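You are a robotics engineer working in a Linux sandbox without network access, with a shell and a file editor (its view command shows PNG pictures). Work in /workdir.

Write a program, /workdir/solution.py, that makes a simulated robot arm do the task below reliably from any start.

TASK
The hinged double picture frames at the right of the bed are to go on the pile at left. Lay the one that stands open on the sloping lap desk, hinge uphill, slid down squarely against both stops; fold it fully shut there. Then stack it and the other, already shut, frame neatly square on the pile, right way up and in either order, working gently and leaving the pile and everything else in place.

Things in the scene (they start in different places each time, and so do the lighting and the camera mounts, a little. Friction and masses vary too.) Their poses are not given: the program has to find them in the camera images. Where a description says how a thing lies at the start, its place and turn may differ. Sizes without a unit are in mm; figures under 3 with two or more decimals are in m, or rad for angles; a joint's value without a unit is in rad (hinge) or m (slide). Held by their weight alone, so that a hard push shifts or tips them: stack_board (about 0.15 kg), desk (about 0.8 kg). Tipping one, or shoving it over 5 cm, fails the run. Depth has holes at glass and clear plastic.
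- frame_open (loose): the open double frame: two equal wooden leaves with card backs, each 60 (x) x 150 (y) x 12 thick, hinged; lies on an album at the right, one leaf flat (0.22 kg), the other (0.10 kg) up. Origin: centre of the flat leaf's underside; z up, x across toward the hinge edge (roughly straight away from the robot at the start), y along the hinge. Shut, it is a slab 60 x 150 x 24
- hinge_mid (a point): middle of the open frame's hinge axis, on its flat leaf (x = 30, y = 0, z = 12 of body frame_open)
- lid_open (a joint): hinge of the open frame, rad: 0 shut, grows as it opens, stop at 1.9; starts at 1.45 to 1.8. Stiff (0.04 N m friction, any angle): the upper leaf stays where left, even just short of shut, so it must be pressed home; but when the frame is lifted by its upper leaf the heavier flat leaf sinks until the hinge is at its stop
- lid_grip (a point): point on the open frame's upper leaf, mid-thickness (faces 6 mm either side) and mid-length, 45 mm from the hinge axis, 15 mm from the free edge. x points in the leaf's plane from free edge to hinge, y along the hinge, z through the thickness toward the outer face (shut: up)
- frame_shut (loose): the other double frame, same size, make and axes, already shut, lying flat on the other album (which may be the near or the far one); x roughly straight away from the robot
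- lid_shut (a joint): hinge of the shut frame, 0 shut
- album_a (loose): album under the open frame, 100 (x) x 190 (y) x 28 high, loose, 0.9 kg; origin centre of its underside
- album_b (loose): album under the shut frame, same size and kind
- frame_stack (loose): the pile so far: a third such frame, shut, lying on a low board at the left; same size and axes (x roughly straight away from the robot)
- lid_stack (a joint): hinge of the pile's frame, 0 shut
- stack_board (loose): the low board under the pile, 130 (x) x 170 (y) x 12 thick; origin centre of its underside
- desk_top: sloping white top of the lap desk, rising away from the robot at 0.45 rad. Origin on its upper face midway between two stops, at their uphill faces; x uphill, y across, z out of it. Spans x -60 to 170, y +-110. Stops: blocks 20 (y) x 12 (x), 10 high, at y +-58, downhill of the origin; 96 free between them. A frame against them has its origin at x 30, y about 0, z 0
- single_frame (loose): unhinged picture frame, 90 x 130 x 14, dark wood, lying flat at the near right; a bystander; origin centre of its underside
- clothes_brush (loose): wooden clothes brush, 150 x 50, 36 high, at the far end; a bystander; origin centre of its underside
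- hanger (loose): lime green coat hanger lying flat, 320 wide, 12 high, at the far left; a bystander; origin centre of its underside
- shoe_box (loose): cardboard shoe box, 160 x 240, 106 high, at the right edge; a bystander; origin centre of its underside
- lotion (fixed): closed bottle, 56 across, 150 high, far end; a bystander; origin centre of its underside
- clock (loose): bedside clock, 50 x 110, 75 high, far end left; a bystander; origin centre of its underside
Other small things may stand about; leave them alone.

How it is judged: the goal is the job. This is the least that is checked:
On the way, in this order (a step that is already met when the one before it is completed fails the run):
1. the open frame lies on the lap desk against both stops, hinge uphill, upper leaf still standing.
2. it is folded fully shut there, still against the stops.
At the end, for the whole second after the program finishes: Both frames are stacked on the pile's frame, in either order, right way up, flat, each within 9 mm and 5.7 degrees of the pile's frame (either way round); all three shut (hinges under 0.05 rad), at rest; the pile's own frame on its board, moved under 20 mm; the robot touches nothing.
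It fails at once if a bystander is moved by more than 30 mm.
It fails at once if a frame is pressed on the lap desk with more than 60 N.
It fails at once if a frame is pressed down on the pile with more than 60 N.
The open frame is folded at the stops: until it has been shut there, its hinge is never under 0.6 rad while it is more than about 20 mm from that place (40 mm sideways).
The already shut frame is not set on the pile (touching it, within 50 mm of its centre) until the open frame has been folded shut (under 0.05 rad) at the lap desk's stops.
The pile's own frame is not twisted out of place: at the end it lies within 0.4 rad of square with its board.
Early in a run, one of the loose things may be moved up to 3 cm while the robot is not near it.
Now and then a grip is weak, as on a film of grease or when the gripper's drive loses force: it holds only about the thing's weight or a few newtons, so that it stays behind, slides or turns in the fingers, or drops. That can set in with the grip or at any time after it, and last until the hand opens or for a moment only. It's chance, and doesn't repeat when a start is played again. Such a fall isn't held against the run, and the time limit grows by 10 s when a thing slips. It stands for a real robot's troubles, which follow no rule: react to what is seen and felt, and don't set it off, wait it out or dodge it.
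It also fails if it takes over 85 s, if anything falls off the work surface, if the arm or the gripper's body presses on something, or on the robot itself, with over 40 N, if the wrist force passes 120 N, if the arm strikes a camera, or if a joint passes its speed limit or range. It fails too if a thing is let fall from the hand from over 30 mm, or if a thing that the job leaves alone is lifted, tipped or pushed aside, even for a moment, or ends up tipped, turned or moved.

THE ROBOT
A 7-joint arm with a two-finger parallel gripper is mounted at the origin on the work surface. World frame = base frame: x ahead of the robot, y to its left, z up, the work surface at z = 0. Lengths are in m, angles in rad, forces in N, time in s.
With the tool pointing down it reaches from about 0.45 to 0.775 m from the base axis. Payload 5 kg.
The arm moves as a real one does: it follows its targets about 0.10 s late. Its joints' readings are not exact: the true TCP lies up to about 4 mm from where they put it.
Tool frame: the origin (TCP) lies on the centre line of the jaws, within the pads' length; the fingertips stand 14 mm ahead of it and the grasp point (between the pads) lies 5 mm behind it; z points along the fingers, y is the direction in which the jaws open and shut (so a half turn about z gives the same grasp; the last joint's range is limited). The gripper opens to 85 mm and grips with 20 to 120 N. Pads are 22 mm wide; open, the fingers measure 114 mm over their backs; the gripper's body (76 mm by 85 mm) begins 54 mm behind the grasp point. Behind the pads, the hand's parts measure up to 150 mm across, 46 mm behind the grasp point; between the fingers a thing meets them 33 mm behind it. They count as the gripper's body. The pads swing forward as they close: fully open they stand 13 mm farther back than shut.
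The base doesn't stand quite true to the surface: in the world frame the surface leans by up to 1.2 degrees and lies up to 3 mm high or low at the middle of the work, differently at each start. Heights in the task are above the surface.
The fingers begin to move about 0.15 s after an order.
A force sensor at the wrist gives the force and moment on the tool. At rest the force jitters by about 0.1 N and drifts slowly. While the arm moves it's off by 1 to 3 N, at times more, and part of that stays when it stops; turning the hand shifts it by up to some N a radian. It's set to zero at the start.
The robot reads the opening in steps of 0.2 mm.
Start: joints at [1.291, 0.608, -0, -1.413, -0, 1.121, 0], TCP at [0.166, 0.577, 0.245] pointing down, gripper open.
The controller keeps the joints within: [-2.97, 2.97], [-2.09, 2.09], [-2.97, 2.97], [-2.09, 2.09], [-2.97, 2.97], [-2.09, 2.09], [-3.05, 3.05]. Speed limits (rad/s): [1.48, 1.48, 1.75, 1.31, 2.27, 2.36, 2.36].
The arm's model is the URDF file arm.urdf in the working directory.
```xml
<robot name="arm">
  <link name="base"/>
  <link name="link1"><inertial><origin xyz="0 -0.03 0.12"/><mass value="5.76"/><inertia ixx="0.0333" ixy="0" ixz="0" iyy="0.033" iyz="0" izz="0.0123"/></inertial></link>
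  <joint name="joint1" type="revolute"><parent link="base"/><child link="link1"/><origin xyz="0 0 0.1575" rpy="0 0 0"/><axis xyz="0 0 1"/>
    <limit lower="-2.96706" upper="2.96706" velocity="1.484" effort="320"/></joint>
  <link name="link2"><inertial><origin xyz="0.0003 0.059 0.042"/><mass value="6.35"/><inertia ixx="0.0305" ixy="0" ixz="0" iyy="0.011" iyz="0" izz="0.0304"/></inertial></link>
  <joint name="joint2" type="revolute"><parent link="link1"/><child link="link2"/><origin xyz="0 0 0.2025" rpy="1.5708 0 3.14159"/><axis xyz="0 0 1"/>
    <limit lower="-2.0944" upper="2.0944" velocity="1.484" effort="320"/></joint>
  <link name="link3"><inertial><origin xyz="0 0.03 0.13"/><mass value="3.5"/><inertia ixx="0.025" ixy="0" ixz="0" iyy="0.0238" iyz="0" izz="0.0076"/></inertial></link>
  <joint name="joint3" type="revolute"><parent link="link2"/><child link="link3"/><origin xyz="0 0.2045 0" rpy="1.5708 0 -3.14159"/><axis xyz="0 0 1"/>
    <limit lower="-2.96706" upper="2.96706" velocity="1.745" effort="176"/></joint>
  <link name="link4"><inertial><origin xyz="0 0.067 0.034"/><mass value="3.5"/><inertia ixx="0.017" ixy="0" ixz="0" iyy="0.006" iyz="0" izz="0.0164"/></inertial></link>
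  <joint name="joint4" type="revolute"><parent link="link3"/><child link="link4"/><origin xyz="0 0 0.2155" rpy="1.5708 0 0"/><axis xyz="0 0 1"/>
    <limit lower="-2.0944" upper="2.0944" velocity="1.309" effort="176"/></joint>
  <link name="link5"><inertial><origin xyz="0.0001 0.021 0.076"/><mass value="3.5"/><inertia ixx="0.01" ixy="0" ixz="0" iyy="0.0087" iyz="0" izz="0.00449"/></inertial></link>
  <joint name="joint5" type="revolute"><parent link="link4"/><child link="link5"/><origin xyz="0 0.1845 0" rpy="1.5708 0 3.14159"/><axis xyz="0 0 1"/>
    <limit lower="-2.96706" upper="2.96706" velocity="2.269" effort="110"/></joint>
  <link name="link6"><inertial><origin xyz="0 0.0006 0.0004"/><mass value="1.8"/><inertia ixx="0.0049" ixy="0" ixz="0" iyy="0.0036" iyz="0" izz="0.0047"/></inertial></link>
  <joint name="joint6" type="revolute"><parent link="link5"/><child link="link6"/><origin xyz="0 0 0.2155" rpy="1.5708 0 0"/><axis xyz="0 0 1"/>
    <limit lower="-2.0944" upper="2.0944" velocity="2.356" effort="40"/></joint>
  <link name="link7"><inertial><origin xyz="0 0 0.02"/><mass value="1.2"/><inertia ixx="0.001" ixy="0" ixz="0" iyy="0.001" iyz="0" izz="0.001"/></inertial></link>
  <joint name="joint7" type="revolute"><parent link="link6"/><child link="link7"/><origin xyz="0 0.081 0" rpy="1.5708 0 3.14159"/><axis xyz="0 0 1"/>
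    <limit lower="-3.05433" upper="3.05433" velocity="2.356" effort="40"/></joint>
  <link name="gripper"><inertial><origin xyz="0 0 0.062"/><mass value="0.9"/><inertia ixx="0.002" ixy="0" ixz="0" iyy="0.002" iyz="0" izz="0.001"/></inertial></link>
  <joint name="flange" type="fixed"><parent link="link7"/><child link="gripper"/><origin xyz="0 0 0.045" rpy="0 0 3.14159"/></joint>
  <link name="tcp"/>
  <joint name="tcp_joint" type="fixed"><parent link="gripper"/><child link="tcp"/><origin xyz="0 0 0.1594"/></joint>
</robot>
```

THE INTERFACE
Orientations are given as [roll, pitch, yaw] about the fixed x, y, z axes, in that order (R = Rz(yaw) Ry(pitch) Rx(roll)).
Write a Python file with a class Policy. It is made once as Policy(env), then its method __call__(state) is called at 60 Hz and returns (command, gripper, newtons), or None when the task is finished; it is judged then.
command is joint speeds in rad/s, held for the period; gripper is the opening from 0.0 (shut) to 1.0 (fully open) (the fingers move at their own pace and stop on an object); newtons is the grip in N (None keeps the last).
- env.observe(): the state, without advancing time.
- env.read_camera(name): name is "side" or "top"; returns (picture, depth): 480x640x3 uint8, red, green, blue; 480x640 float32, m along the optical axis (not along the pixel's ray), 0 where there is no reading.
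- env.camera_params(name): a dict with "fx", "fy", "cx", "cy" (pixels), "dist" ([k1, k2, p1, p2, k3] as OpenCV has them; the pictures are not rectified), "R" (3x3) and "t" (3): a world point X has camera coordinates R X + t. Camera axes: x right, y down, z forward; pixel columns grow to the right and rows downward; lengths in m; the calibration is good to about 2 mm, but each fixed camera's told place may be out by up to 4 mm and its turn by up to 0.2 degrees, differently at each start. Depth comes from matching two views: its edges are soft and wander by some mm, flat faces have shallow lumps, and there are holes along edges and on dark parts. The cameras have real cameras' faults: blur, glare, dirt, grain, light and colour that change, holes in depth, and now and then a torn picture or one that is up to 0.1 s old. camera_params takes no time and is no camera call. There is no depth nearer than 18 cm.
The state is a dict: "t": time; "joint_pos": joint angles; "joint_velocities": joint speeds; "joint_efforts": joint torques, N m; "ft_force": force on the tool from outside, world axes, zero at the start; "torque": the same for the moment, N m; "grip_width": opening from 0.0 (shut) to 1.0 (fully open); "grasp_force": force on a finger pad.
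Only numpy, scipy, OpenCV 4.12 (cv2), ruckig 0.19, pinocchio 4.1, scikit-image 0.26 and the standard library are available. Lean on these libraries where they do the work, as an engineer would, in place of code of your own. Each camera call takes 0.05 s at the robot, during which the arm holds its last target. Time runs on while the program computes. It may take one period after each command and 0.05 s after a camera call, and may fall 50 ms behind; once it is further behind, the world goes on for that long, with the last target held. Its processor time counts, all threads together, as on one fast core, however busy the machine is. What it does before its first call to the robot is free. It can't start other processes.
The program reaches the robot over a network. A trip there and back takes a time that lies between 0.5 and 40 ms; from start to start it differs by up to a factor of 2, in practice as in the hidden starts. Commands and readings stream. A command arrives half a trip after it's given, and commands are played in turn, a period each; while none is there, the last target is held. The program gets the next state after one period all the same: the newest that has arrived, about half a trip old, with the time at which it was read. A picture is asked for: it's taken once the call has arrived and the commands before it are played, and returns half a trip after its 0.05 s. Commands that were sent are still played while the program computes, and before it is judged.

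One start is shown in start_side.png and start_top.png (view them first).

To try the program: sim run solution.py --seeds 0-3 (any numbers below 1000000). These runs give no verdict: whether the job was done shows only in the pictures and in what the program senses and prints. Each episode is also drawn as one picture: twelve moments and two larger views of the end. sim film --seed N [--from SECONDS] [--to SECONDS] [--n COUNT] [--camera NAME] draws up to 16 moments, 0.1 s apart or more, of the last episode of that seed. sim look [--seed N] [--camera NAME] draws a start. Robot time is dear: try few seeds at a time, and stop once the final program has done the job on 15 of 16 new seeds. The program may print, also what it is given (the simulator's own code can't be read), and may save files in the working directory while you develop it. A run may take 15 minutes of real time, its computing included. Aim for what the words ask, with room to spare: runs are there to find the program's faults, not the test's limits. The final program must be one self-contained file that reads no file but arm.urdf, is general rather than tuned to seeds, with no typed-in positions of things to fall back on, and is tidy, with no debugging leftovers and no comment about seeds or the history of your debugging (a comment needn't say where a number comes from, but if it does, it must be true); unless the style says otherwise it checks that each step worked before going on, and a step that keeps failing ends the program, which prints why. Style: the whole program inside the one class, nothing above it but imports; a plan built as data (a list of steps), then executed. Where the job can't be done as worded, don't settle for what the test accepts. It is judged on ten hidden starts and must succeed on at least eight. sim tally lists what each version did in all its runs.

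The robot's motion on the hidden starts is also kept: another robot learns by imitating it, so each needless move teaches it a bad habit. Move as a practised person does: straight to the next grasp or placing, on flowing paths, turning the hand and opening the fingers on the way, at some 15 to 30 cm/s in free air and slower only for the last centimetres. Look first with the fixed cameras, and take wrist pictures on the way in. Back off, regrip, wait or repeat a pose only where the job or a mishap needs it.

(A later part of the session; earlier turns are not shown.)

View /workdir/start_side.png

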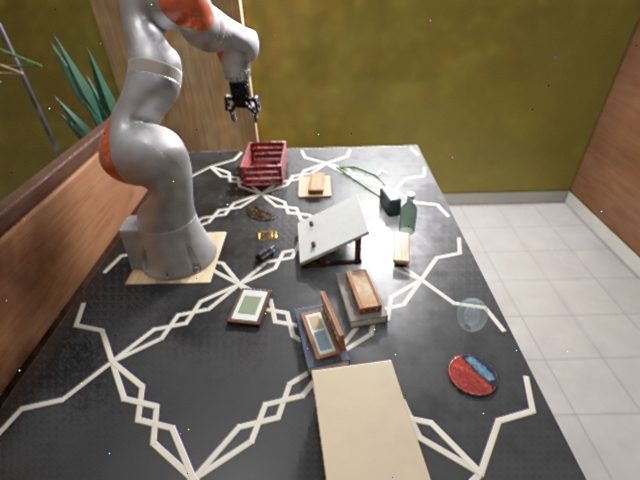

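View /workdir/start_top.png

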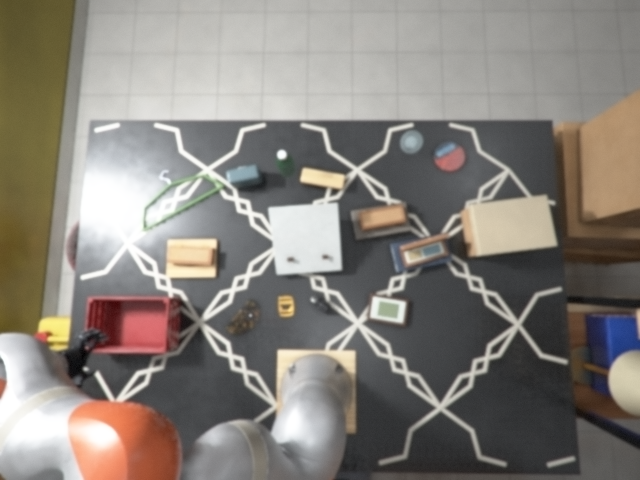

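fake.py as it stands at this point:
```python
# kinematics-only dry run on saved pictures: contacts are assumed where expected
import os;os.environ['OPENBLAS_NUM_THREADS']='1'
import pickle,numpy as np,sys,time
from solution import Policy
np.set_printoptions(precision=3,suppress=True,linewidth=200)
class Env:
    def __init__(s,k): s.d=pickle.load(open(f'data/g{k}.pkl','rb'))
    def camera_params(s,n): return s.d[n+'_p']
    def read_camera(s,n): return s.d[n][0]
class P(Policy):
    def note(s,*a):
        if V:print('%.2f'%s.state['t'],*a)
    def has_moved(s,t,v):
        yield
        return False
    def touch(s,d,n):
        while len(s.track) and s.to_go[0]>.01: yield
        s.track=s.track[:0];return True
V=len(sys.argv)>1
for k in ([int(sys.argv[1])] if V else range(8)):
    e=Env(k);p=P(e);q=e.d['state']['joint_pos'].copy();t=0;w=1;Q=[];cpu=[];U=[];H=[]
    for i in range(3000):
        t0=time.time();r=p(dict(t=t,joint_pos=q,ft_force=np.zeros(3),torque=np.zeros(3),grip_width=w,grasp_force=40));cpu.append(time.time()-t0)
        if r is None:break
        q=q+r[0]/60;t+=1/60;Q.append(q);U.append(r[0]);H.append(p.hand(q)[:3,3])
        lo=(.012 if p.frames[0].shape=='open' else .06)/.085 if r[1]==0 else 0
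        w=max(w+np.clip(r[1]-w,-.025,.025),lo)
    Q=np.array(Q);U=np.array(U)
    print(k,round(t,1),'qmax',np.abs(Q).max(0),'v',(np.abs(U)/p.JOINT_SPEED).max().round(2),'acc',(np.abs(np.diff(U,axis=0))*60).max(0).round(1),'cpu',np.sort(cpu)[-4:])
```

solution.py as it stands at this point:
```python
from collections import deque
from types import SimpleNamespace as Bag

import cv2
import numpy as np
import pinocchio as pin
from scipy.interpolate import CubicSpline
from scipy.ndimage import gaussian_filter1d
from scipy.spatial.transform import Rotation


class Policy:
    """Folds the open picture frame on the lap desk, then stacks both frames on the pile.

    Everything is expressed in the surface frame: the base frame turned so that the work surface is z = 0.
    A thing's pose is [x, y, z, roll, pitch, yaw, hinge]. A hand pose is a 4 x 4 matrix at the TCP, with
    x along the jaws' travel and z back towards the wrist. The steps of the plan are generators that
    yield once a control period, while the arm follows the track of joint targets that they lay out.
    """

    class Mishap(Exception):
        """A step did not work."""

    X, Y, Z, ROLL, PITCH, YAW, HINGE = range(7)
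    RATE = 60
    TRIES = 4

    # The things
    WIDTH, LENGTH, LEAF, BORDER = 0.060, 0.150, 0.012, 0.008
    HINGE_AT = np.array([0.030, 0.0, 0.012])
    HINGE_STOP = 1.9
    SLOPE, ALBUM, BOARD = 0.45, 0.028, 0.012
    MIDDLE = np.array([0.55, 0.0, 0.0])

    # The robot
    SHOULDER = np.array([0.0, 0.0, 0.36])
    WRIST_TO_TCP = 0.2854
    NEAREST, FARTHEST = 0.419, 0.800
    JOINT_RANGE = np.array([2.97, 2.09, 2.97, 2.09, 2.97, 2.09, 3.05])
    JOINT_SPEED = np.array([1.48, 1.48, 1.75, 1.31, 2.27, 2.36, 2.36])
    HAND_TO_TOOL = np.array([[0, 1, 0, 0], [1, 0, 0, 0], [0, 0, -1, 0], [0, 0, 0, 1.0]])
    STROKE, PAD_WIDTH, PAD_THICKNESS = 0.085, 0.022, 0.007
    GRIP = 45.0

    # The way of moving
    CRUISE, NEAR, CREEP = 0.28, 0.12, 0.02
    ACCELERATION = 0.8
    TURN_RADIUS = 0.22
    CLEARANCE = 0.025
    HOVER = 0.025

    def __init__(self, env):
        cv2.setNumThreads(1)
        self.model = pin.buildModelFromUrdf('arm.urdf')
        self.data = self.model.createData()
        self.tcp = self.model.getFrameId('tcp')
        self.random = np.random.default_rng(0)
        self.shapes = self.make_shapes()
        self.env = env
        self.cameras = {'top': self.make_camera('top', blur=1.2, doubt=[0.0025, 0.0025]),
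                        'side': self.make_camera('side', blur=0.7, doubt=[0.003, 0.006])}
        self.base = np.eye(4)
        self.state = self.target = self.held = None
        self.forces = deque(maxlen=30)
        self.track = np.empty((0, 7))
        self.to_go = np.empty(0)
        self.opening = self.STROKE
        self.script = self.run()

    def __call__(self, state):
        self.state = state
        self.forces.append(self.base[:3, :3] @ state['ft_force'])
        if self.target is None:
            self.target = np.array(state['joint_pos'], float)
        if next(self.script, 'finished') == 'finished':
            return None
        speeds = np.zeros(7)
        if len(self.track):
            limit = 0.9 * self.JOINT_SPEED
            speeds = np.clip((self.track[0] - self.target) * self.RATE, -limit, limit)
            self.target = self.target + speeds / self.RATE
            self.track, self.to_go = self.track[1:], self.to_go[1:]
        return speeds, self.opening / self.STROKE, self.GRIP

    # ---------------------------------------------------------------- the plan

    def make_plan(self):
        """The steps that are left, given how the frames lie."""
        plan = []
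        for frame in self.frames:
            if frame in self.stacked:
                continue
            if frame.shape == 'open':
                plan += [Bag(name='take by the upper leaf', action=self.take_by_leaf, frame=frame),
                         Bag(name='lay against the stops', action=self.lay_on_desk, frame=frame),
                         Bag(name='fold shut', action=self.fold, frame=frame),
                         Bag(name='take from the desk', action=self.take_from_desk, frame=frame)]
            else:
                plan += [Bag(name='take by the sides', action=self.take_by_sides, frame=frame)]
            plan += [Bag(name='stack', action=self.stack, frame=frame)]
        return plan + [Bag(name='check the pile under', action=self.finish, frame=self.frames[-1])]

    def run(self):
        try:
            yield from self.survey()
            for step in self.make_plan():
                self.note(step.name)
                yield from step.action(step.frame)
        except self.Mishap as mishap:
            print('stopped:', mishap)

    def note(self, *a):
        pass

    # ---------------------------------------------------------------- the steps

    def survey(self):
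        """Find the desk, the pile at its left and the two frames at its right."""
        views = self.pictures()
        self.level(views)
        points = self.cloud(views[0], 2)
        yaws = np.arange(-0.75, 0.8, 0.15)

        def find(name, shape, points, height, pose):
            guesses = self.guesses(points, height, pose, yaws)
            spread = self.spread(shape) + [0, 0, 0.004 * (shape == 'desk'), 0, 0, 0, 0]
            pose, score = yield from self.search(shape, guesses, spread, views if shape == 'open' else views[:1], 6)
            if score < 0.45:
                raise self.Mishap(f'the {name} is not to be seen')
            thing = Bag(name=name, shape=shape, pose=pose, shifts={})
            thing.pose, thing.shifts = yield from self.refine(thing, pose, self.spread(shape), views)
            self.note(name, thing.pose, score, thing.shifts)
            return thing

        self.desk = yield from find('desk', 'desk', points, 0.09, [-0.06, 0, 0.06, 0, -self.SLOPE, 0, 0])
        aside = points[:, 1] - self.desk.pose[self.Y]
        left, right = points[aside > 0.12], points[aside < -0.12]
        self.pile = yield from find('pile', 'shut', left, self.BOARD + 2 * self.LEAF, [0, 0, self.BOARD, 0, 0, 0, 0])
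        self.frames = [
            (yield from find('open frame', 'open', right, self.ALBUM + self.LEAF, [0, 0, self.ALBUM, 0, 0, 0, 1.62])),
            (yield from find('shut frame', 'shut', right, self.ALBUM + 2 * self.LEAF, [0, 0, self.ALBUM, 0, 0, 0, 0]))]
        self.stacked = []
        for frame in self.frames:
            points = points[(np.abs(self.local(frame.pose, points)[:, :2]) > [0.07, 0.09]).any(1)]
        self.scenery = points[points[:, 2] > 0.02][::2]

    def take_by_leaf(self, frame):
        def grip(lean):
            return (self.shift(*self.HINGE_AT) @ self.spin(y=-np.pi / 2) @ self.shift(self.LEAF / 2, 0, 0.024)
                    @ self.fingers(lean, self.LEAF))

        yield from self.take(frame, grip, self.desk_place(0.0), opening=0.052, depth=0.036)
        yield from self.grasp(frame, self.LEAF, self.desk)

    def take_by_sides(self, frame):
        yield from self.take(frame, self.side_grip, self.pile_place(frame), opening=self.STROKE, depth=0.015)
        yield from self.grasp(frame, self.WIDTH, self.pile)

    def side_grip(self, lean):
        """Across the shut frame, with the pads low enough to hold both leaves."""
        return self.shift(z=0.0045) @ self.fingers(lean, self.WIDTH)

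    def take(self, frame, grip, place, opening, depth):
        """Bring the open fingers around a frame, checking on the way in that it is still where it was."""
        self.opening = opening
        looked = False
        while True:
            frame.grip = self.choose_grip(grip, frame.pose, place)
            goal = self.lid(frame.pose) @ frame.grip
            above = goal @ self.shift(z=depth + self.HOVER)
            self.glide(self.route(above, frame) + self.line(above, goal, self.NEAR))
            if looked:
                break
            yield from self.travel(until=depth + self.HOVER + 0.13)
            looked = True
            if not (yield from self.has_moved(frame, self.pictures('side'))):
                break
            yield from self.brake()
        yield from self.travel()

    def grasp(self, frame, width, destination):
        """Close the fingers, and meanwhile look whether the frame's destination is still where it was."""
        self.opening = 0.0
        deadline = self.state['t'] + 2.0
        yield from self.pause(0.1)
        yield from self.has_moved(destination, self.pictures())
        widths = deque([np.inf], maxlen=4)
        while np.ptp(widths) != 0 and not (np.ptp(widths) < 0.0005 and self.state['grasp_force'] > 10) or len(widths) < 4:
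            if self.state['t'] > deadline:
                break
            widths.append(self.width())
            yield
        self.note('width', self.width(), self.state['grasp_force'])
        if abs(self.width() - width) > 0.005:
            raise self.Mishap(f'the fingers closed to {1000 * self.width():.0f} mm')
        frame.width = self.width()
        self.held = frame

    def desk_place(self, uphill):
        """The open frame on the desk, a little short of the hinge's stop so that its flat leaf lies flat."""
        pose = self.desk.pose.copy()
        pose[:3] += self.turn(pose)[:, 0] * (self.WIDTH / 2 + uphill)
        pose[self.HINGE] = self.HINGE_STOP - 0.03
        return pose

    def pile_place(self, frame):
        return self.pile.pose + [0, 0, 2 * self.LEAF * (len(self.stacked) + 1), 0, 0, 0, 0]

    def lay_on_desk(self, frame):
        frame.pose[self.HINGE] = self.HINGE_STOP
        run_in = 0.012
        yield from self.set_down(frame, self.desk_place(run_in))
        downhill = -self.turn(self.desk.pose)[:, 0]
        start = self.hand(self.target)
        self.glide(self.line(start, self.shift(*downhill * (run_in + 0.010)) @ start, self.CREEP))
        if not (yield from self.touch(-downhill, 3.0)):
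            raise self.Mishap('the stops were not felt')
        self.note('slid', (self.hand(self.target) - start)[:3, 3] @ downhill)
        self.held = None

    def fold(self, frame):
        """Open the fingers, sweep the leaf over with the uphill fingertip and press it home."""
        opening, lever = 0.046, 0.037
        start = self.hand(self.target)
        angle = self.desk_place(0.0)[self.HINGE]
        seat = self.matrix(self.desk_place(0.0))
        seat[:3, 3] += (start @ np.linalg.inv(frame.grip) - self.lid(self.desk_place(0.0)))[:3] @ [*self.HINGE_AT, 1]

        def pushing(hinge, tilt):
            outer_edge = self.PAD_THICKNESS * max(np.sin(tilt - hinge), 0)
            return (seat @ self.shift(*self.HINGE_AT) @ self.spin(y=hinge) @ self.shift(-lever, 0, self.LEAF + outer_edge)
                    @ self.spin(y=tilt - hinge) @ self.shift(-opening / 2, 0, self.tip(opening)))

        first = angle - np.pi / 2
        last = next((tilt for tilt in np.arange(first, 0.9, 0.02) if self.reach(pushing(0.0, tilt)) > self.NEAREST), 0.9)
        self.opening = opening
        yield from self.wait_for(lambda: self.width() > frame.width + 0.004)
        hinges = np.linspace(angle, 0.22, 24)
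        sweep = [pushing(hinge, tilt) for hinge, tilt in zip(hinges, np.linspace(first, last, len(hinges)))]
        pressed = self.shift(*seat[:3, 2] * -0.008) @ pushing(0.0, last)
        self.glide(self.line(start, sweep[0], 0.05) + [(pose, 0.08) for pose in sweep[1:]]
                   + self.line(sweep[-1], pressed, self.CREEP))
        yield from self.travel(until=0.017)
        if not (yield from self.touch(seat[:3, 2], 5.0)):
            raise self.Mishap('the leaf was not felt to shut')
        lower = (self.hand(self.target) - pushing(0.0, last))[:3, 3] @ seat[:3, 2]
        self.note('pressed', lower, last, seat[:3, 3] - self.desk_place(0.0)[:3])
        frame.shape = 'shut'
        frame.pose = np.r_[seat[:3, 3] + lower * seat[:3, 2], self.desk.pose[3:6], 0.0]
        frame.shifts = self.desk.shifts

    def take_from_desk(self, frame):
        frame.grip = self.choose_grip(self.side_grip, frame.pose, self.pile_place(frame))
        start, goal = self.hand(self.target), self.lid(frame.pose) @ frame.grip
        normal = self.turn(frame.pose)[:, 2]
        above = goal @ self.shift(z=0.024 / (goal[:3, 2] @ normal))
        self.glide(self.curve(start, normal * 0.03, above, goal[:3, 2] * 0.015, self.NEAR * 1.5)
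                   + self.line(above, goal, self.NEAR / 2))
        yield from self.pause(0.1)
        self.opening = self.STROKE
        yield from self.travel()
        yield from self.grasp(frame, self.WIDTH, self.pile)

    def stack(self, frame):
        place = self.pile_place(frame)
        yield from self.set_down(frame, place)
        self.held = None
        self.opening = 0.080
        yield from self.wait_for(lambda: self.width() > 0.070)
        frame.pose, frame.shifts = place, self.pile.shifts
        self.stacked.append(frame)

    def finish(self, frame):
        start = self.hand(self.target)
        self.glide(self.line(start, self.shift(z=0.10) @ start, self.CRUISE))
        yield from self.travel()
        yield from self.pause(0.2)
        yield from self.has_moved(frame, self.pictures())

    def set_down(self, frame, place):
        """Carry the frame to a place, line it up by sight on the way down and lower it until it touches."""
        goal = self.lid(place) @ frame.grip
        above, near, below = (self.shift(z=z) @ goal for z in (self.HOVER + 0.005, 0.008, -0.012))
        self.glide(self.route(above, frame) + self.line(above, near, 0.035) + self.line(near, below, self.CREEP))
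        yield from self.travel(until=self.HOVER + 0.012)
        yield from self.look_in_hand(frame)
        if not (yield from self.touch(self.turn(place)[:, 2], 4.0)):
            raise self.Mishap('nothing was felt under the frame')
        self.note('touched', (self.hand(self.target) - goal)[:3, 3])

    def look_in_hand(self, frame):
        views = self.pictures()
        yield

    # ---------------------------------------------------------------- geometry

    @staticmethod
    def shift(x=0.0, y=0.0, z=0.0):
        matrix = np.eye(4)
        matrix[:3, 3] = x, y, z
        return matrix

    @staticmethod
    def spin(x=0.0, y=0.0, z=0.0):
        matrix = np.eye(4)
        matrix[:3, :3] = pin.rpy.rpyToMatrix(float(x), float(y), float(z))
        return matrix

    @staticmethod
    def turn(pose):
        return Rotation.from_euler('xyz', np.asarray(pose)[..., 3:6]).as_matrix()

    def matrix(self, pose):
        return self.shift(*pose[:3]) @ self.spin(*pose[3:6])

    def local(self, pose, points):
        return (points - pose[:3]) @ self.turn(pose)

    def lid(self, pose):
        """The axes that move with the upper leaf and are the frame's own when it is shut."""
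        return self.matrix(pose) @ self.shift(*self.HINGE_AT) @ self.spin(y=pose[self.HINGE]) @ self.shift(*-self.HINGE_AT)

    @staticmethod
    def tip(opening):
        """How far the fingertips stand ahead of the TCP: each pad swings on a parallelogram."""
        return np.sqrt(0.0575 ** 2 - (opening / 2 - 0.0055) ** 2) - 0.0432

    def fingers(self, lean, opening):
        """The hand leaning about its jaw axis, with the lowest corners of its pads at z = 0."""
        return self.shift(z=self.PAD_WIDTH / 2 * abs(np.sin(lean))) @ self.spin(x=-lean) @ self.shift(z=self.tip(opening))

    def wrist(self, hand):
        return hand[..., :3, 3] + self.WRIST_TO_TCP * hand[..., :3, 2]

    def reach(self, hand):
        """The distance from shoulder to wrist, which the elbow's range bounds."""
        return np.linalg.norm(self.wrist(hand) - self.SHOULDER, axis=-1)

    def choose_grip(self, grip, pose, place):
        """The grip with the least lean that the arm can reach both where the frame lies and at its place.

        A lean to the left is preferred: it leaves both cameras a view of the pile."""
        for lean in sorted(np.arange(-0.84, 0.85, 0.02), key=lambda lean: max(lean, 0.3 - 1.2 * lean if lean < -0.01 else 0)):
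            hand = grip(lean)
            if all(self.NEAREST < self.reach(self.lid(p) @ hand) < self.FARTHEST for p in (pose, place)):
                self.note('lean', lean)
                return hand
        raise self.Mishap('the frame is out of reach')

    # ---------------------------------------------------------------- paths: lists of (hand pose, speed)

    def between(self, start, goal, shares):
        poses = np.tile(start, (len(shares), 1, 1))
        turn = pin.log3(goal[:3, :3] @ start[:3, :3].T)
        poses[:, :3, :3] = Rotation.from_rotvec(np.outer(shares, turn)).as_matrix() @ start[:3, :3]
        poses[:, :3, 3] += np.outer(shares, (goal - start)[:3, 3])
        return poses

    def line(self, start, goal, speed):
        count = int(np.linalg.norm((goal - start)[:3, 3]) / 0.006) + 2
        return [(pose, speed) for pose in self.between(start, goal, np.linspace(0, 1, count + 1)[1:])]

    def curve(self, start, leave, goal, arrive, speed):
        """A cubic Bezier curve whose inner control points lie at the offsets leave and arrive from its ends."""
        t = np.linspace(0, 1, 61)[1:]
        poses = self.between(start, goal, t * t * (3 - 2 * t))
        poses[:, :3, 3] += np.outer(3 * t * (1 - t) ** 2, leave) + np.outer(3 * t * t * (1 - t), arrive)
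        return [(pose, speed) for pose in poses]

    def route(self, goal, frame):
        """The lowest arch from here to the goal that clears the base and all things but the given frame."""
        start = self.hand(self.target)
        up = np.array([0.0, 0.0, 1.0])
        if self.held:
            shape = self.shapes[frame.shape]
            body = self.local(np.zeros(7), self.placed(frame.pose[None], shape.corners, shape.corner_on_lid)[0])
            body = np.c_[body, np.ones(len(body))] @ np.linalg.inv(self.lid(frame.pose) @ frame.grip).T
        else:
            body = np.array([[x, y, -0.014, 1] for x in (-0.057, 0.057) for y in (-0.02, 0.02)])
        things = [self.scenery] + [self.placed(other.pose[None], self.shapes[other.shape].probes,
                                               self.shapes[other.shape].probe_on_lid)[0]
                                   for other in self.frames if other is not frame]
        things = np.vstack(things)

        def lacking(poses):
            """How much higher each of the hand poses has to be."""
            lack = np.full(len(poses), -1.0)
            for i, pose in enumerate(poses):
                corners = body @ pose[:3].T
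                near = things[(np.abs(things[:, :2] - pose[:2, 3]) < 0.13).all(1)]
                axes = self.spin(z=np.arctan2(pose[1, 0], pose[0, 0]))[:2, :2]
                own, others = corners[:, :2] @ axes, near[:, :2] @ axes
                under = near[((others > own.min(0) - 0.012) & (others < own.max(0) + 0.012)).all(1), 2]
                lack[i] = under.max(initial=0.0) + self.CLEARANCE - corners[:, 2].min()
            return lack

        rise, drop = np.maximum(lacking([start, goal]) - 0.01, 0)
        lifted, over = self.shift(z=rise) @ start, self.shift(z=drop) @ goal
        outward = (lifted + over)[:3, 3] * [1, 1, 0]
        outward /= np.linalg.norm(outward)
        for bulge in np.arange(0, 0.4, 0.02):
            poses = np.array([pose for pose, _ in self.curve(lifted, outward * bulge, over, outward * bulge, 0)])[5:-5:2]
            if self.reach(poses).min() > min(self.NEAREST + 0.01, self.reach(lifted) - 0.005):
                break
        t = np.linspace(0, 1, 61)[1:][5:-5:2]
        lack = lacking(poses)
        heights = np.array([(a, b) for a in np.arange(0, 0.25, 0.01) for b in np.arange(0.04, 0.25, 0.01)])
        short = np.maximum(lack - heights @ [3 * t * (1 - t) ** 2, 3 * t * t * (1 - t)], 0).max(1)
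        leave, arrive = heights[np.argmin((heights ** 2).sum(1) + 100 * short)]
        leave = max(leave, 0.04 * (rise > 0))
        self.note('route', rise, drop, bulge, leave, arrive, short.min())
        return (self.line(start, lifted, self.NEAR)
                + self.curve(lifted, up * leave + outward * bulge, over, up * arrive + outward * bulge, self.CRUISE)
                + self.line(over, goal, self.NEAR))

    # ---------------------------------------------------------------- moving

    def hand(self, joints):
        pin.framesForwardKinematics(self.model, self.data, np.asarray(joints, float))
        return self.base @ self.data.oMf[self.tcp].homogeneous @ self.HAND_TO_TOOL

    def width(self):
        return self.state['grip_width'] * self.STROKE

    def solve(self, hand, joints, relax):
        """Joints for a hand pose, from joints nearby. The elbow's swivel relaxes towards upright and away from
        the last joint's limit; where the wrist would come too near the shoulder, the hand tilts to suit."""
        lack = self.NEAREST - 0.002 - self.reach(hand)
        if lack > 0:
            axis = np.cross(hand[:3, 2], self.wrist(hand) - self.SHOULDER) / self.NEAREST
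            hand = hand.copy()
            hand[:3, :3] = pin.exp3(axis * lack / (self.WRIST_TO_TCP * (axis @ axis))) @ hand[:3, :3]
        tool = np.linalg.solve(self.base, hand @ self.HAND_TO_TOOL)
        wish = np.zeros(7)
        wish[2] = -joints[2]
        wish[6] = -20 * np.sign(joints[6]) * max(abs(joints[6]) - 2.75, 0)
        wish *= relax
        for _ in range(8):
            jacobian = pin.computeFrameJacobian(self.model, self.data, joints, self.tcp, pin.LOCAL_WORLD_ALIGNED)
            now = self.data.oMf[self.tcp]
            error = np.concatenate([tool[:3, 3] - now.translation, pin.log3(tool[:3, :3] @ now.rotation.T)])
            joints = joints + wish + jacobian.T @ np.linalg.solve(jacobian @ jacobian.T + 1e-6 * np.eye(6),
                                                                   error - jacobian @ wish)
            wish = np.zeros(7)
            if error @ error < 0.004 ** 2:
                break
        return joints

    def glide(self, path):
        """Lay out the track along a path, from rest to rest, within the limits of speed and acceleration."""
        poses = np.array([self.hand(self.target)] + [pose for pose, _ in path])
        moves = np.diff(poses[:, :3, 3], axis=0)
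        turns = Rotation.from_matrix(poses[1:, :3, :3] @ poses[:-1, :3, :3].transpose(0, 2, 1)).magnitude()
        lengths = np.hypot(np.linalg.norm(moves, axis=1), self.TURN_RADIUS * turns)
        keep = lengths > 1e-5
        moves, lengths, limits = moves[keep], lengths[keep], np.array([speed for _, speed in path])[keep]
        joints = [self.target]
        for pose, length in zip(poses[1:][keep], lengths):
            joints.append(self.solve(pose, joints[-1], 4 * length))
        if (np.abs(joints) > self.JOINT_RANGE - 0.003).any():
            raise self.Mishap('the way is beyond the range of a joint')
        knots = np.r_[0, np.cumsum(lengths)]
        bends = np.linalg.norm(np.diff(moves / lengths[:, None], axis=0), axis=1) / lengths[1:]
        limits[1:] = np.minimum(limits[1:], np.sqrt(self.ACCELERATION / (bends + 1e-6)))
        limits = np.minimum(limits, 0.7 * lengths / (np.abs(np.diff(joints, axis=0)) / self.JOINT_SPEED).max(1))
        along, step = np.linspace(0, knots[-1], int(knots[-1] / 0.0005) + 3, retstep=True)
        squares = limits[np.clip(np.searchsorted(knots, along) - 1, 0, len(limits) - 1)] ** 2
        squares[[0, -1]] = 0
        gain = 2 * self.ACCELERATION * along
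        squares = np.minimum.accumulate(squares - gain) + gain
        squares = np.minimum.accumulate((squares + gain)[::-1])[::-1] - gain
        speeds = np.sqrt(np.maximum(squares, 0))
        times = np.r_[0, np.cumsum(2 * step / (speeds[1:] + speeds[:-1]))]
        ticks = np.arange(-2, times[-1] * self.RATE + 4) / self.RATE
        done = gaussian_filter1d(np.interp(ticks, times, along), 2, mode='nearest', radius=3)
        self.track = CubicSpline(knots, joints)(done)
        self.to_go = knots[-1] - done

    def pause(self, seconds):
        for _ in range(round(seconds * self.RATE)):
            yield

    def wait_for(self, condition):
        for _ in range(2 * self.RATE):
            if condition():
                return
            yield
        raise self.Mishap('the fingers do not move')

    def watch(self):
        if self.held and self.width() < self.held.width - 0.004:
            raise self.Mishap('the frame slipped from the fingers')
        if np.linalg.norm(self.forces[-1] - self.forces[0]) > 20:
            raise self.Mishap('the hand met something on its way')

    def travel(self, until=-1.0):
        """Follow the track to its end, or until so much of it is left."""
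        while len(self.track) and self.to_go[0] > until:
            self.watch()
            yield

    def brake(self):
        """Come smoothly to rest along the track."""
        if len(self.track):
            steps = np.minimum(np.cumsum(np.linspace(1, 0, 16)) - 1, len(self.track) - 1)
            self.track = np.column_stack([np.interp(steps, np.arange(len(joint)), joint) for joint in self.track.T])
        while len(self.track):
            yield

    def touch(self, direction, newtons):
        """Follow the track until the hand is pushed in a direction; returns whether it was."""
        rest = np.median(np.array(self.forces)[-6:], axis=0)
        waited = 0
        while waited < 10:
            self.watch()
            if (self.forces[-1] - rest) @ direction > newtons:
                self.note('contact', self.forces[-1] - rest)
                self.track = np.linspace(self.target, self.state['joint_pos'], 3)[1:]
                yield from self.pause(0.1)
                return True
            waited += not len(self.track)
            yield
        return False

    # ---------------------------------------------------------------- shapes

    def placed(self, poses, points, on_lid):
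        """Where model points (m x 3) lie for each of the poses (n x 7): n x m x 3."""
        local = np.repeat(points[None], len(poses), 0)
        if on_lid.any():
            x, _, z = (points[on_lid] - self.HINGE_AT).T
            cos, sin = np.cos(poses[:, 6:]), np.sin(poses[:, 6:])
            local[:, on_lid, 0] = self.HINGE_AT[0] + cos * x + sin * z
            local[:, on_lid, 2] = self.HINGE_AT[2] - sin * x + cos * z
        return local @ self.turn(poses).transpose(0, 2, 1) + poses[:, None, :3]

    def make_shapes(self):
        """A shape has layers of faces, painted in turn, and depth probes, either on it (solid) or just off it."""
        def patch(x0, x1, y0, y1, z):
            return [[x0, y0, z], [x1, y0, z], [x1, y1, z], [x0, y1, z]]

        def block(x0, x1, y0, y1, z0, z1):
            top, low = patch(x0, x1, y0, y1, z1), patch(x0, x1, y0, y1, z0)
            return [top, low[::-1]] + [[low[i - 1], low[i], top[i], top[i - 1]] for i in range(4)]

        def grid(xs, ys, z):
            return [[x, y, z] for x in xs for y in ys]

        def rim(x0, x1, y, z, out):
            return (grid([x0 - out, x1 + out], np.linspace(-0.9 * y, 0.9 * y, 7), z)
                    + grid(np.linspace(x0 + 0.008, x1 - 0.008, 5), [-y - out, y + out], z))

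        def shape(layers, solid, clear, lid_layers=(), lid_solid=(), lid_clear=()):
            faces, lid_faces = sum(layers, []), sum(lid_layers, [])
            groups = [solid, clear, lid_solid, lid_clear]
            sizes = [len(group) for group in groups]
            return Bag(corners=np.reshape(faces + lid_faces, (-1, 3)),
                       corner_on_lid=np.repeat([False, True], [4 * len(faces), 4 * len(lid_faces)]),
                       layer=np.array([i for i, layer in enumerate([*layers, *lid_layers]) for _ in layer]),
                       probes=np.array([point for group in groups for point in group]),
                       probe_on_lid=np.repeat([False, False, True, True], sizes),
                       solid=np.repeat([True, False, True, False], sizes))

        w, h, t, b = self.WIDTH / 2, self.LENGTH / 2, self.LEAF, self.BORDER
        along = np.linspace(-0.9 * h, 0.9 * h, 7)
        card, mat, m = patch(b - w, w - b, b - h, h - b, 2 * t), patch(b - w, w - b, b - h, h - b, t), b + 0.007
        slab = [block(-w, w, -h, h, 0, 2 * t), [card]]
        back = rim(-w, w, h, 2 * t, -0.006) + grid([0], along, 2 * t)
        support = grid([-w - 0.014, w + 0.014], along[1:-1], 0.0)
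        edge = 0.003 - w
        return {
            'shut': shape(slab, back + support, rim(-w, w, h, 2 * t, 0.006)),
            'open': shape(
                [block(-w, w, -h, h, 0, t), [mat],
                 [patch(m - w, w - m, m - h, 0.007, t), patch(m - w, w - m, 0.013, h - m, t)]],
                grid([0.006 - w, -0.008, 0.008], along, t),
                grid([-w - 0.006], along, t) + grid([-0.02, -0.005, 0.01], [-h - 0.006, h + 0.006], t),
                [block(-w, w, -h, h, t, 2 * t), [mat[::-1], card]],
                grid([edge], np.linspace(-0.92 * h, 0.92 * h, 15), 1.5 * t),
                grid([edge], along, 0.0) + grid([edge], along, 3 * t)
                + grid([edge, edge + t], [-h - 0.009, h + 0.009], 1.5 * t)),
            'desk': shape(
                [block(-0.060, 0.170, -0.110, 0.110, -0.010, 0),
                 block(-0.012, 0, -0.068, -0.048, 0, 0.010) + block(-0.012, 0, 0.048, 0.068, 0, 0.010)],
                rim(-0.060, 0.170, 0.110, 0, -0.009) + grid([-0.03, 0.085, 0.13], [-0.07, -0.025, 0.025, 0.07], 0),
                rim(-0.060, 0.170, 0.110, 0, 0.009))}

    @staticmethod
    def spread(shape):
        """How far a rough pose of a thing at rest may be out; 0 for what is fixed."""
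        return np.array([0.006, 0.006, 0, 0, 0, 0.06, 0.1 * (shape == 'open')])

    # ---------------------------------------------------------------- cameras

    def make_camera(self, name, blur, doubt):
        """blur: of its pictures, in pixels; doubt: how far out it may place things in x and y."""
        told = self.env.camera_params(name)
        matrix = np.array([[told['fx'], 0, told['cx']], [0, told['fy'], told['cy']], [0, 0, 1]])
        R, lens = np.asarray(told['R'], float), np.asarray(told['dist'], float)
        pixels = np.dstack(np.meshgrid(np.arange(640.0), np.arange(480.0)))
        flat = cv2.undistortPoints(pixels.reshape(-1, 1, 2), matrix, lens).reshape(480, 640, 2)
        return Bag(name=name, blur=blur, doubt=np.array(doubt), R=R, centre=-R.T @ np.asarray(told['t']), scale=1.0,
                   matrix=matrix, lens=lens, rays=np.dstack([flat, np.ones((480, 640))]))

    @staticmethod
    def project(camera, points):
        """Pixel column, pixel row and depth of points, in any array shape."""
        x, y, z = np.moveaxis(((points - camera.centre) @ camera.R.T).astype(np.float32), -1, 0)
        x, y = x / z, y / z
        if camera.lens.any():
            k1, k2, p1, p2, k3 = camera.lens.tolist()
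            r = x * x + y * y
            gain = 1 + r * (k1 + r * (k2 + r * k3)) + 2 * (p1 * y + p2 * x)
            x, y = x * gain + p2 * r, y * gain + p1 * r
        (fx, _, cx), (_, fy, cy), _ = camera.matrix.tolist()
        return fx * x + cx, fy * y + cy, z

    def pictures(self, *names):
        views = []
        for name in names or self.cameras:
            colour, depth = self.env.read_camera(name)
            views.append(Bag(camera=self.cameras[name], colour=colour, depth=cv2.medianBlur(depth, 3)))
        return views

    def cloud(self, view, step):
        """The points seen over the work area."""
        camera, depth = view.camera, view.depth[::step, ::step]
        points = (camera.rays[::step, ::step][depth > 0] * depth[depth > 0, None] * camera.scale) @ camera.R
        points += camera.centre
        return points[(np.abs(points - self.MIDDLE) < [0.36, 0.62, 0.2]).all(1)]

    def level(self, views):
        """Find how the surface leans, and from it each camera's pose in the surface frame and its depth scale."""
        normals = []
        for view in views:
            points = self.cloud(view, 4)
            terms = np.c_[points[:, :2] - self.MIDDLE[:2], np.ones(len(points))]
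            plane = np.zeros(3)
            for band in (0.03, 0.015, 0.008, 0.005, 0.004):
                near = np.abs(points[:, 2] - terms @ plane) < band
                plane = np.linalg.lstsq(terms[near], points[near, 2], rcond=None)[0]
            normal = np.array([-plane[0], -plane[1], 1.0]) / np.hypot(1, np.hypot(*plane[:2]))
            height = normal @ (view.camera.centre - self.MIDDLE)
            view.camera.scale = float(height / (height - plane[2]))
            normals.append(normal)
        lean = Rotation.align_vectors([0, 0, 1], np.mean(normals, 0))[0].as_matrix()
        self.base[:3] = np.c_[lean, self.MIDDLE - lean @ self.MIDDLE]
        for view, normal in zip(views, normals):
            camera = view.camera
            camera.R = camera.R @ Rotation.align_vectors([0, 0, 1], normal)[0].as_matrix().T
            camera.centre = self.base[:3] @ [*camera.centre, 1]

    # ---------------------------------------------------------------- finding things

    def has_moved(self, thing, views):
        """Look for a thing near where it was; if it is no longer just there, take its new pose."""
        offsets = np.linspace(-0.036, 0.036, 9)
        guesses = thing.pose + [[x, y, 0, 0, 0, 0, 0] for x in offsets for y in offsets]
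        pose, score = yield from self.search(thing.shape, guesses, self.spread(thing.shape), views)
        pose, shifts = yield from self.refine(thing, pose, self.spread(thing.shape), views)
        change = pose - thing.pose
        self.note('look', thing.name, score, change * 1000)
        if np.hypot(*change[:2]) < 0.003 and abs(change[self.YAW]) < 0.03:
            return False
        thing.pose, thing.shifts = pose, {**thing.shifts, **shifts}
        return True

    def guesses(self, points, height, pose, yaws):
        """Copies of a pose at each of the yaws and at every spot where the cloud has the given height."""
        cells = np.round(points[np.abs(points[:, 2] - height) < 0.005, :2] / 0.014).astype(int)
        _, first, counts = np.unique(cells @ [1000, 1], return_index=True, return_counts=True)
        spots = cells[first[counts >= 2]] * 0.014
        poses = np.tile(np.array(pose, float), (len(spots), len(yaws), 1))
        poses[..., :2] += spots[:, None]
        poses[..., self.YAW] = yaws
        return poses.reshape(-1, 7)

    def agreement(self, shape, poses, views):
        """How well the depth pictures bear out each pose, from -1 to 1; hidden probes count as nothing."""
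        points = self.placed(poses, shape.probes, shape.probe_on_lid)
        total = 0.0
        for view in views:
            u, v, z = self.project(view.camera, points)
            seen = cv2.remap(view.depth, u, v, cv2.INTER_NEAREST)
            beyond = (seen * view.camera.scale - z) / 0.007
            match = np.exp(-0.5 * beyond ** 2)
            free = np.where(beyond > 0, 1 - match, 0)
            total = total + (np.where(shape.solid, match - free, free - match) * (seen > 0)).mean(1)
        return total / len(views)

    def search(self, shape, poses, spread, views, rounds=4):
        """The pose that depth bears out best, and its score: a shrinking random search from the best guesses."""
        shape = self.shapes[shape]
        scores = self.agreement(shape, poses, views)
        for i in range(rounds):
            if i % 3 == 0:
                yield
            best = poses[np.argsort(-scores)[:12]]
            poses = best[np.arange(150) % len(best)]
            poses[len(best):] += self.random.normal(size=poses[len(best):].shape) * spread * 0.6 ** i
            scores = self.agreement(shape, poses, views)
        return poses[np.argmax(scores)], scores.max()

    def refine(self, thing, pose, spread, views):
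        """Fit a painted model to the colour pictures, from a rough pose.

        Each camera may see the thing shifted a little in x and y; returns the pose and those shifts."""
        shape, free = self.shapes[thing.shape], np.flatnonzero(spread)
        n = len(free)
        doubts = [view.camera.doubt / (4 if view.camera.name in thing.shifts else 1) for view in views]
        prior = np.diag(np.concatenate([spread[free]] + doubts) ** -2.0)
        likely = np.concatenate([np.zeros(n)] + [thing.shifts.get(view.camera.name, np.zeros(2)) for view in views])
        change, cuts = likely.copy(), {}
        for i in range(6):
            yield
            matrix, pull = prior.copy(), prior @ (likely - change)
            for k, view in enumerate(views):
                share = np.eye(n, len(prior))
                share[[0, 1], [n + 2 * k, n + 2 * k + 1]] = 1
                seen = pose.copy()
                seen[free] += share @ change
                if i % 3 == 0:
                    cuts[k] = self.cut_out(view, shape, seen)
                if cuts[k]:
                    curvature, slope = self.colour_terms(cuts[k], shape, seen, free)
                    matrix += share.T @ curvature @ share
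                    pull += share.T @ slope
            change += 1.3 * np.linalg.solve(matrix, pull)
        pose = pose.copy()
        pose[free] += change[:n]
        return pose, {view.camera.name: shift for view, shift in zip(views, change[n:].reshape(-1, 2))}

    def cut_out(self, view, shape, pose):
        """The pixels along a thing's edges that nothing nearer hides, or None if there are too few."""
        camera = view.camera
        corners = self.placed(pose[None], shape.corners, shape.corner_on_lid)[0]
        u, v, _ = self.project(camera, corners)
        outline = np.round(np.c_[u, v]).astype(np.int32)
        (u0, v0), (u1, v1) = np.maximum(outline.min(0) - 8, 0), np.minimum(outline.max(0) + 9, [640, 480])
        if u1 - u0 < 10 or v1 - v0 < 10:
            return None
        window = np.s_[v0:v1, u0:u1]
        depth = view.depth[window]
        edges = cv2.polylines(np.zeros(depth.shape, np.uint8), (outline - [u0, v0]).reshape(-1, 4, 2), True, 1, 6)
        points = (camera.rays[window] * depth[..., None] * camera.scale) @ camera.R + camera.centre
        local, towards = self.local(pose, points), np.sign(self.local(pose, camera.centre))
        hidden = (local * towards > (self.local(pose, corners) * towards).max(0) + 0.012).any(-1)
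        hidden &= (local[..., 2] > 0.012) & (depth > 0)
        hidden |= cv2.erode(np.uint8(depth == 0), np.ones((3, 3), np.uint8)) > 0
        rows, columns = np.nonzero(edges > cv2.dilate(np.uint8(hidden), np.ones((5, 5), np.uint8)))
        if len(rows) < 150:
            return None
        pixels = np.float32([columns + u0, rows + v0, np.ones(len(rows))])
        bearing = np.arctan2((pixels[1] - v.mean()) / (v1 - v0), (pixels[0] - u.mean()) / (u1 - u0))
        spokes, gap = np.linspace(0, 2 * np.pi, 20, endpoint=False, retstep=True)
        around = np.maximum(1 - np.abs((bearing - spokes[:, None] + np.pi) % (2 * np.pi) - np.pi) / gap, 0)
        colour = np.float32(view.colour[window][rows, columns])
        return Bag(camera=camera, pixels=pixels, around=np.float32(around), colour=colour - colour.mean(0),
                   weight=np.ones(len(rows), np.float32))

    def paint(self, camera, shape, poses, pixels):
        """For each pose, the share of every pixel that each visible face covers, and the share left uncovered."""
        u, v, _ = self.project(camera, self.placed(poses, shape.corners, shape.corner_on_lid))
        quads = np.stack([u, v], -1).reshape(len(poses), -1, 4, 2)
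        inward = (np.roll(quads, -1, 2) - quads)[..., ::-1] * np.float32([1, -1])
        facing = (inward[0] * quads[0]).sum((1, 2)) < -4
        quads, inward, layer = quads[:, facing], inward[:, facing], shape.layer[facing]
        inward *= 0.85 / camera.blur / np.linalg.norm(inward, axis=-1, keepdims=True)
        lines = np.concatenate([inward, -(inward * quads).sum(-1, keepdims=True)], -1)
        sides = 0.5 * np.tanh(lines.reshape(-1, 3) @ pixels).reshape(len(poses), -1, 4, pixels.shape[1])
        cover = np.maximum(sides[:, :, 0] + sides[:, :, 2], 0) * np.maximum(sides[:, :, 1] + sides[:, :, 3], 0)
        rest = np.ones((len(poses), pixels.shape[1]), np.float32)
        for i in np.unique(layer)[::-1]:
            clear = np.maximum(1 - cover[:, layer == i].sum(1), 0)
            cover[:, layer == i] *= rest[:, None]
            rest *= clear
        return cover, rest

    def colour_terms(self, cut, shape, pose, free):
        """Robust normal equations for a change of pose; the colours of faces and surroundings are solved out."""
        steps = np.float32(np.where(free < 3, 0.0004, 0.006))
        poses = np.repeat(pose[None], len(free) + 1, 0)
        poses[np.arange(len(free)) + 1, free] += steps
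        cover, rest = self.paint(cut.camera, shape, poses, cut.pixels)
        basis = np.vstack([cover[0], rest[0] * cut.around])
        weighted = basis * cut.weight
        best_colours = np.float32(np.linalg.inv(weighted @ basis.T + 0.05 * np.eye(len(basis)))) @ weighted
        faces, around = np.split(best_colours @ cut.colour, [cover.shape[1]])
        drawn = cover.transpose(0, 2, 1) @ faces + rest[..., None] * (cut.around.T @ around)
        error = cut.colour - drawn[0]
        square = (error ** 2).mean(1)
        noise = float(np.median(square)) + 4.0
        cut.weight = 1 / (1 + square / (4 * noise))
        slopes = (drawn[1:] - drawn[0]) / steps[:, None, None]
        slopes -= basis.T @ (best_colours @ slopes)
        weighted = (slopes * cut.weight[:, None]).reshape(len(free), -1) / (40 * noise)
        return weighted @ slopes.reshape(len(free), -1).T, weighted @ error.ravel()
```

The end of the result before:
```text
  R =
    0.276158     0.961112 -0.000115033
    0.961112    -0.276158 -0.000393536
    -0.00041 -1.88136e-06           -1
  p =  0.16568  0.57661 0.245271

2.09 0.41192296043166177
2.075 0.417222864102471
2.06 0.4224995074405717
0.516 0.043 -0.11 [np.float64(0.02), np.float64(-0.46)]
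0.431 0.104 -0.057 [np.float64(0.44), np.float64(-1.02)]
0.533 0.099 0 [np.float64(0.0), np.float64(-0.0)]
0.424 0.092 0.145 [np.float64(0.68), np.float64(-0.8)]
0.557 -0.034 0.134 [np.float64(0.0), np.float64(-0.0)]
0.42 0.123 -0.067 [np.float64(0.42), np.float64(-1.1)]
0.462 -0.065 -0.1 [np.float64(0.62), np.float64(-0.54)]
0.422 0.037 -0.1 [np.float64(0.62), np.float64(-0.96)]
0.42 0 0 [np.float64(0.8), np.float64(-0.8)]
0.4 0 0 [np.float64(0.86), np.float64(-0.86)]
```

```bash
cd /workdir; python3 - <<'E'
s=open('solution.py').read()
s=s.replace("""        return np.linalg.norm(self.wrist(hand) - self.SHOULDER, axis=-1)""","""        return np.linalg.norm(self.wrist(hand), axis=-1)""")
s=s.replace("""        return hand[..., :3, 3] + self.WRIST_TO_TCP * hand[..., :3, 2]
""","""        \"\"\"Where the wrist is, as seen from the shoulder.\"\"\"
        return hand[..., :3, 3] + self.WRIST_TO_TCP * hand[..., :3, 2] - self.base[:3] @ self.SHOULDER
""")
s=s.replace("self.wrist(hand) - self.SHOULDER)","self.wrist(hand))").replace("SHOULDER = np.array([0.0, 0.0, 0.36])","SHOULDER = np.array([0.0, 0.0, 0.36, 1.0])")
s=s.replace("""        ticks = np.arange(-2, times[-1] * self.RATE + 4) / self.RATE
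        done = gaussian_filter1d(np.interp(ticks, times, along), 2, mode='nearest', radius=3)
        self.track = CubicSpline(knots, joints)(done)
""","""        done = np.interp(np.arange(-3, times[-1] * self.RATE + 6) / self.RATE, times, along)
        self.track = gaussian_filter1d(CubicSpline(knots, joints)(done), 2.5, axis=0, mode='nearest', radius=5)
""")
s=s.replace("""        widths = deque([np.inf], maxlen=4)
        while np.ptp(widths) != 0 and not (np.ptp(widths) < 0.0005 and self.state['grasp_force'] > 10) or len(widths) < 4:
            if self.state['t'] > deadline:
                break
""","""        widths = deque([1.0], maxlen=4)
        while self.state['t'] < deadline and (len(widths) < 4 or np.ptp(widths) > 0.0005):
""")
open('solution.py','w').write(s)
E
python3 fake.py
```

```text
0 24.7 qmax [1.291 0.96  0.307 2.076 0.138 1.125 2.221] v 0.59 acc [5.6 3.1 5.2 3.5 1.8 5.3 3.2] cpu [0.013 0.013 0.018 0.027]
1 24.7 qmax [1.291 0.967 0.522 2.076 0.65  1.236 1.877] v 0.7 acc [6.6 3.2 4.3 3.2 4.5 3.  7.4] cpu [0.013 0.014 0.016 0.022]
2 24.3 qmax [1.291 0.891 0.187 2.04  0.159 1.133 2.166] v 0.47 acc [4.  3.  4.2 3.6 1.4 6.6 2.1] cpu [0.013 0.013 0.019 0.021]
3 27.0 qmax [1.291 1.07  0.558 2.076 0.819 1.399 2.277] v 0.7 acc [6.4 3.2 3.9 3.4 4.1 3.2 7.4] cpu [0.015 0.015 0.019 0.024]
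4 24.1 qmax [1.291 1.061 0.186 2.    0.133 1.255 2.232] v 0.65 acc [4.  2.8 2.7 3.8 1.  6.5 3.1] cpu [0.014 0.015 0.019 0.023]
5 26.7 qmax [1.291 1.111 0.466 2.075 0.693 1.34  2.178] v 0.7 acc [6.5 3.2 4.1 4.3 4.6 3.  7.5] cpu [0.015 0.015 0.018 0.024]
6 27.2 qmax [1.291 1.022 0.757 2.076 0.643 1.184 2.32 ] v 0.7 acc [7.3 3.7 5.1 3.4 3.9 2.7 7.3] cpu [0.015 0.016 0.02  0.026]
7 26.3 qmax [1.291 1.219 0.518 2.076 0.754 1.558 2.748] v 0.7 acc [6.3 3.2 3.6 4.9 4.3 3.3 7.5] cpu [0.013 0.013 0.016 0.025]
```

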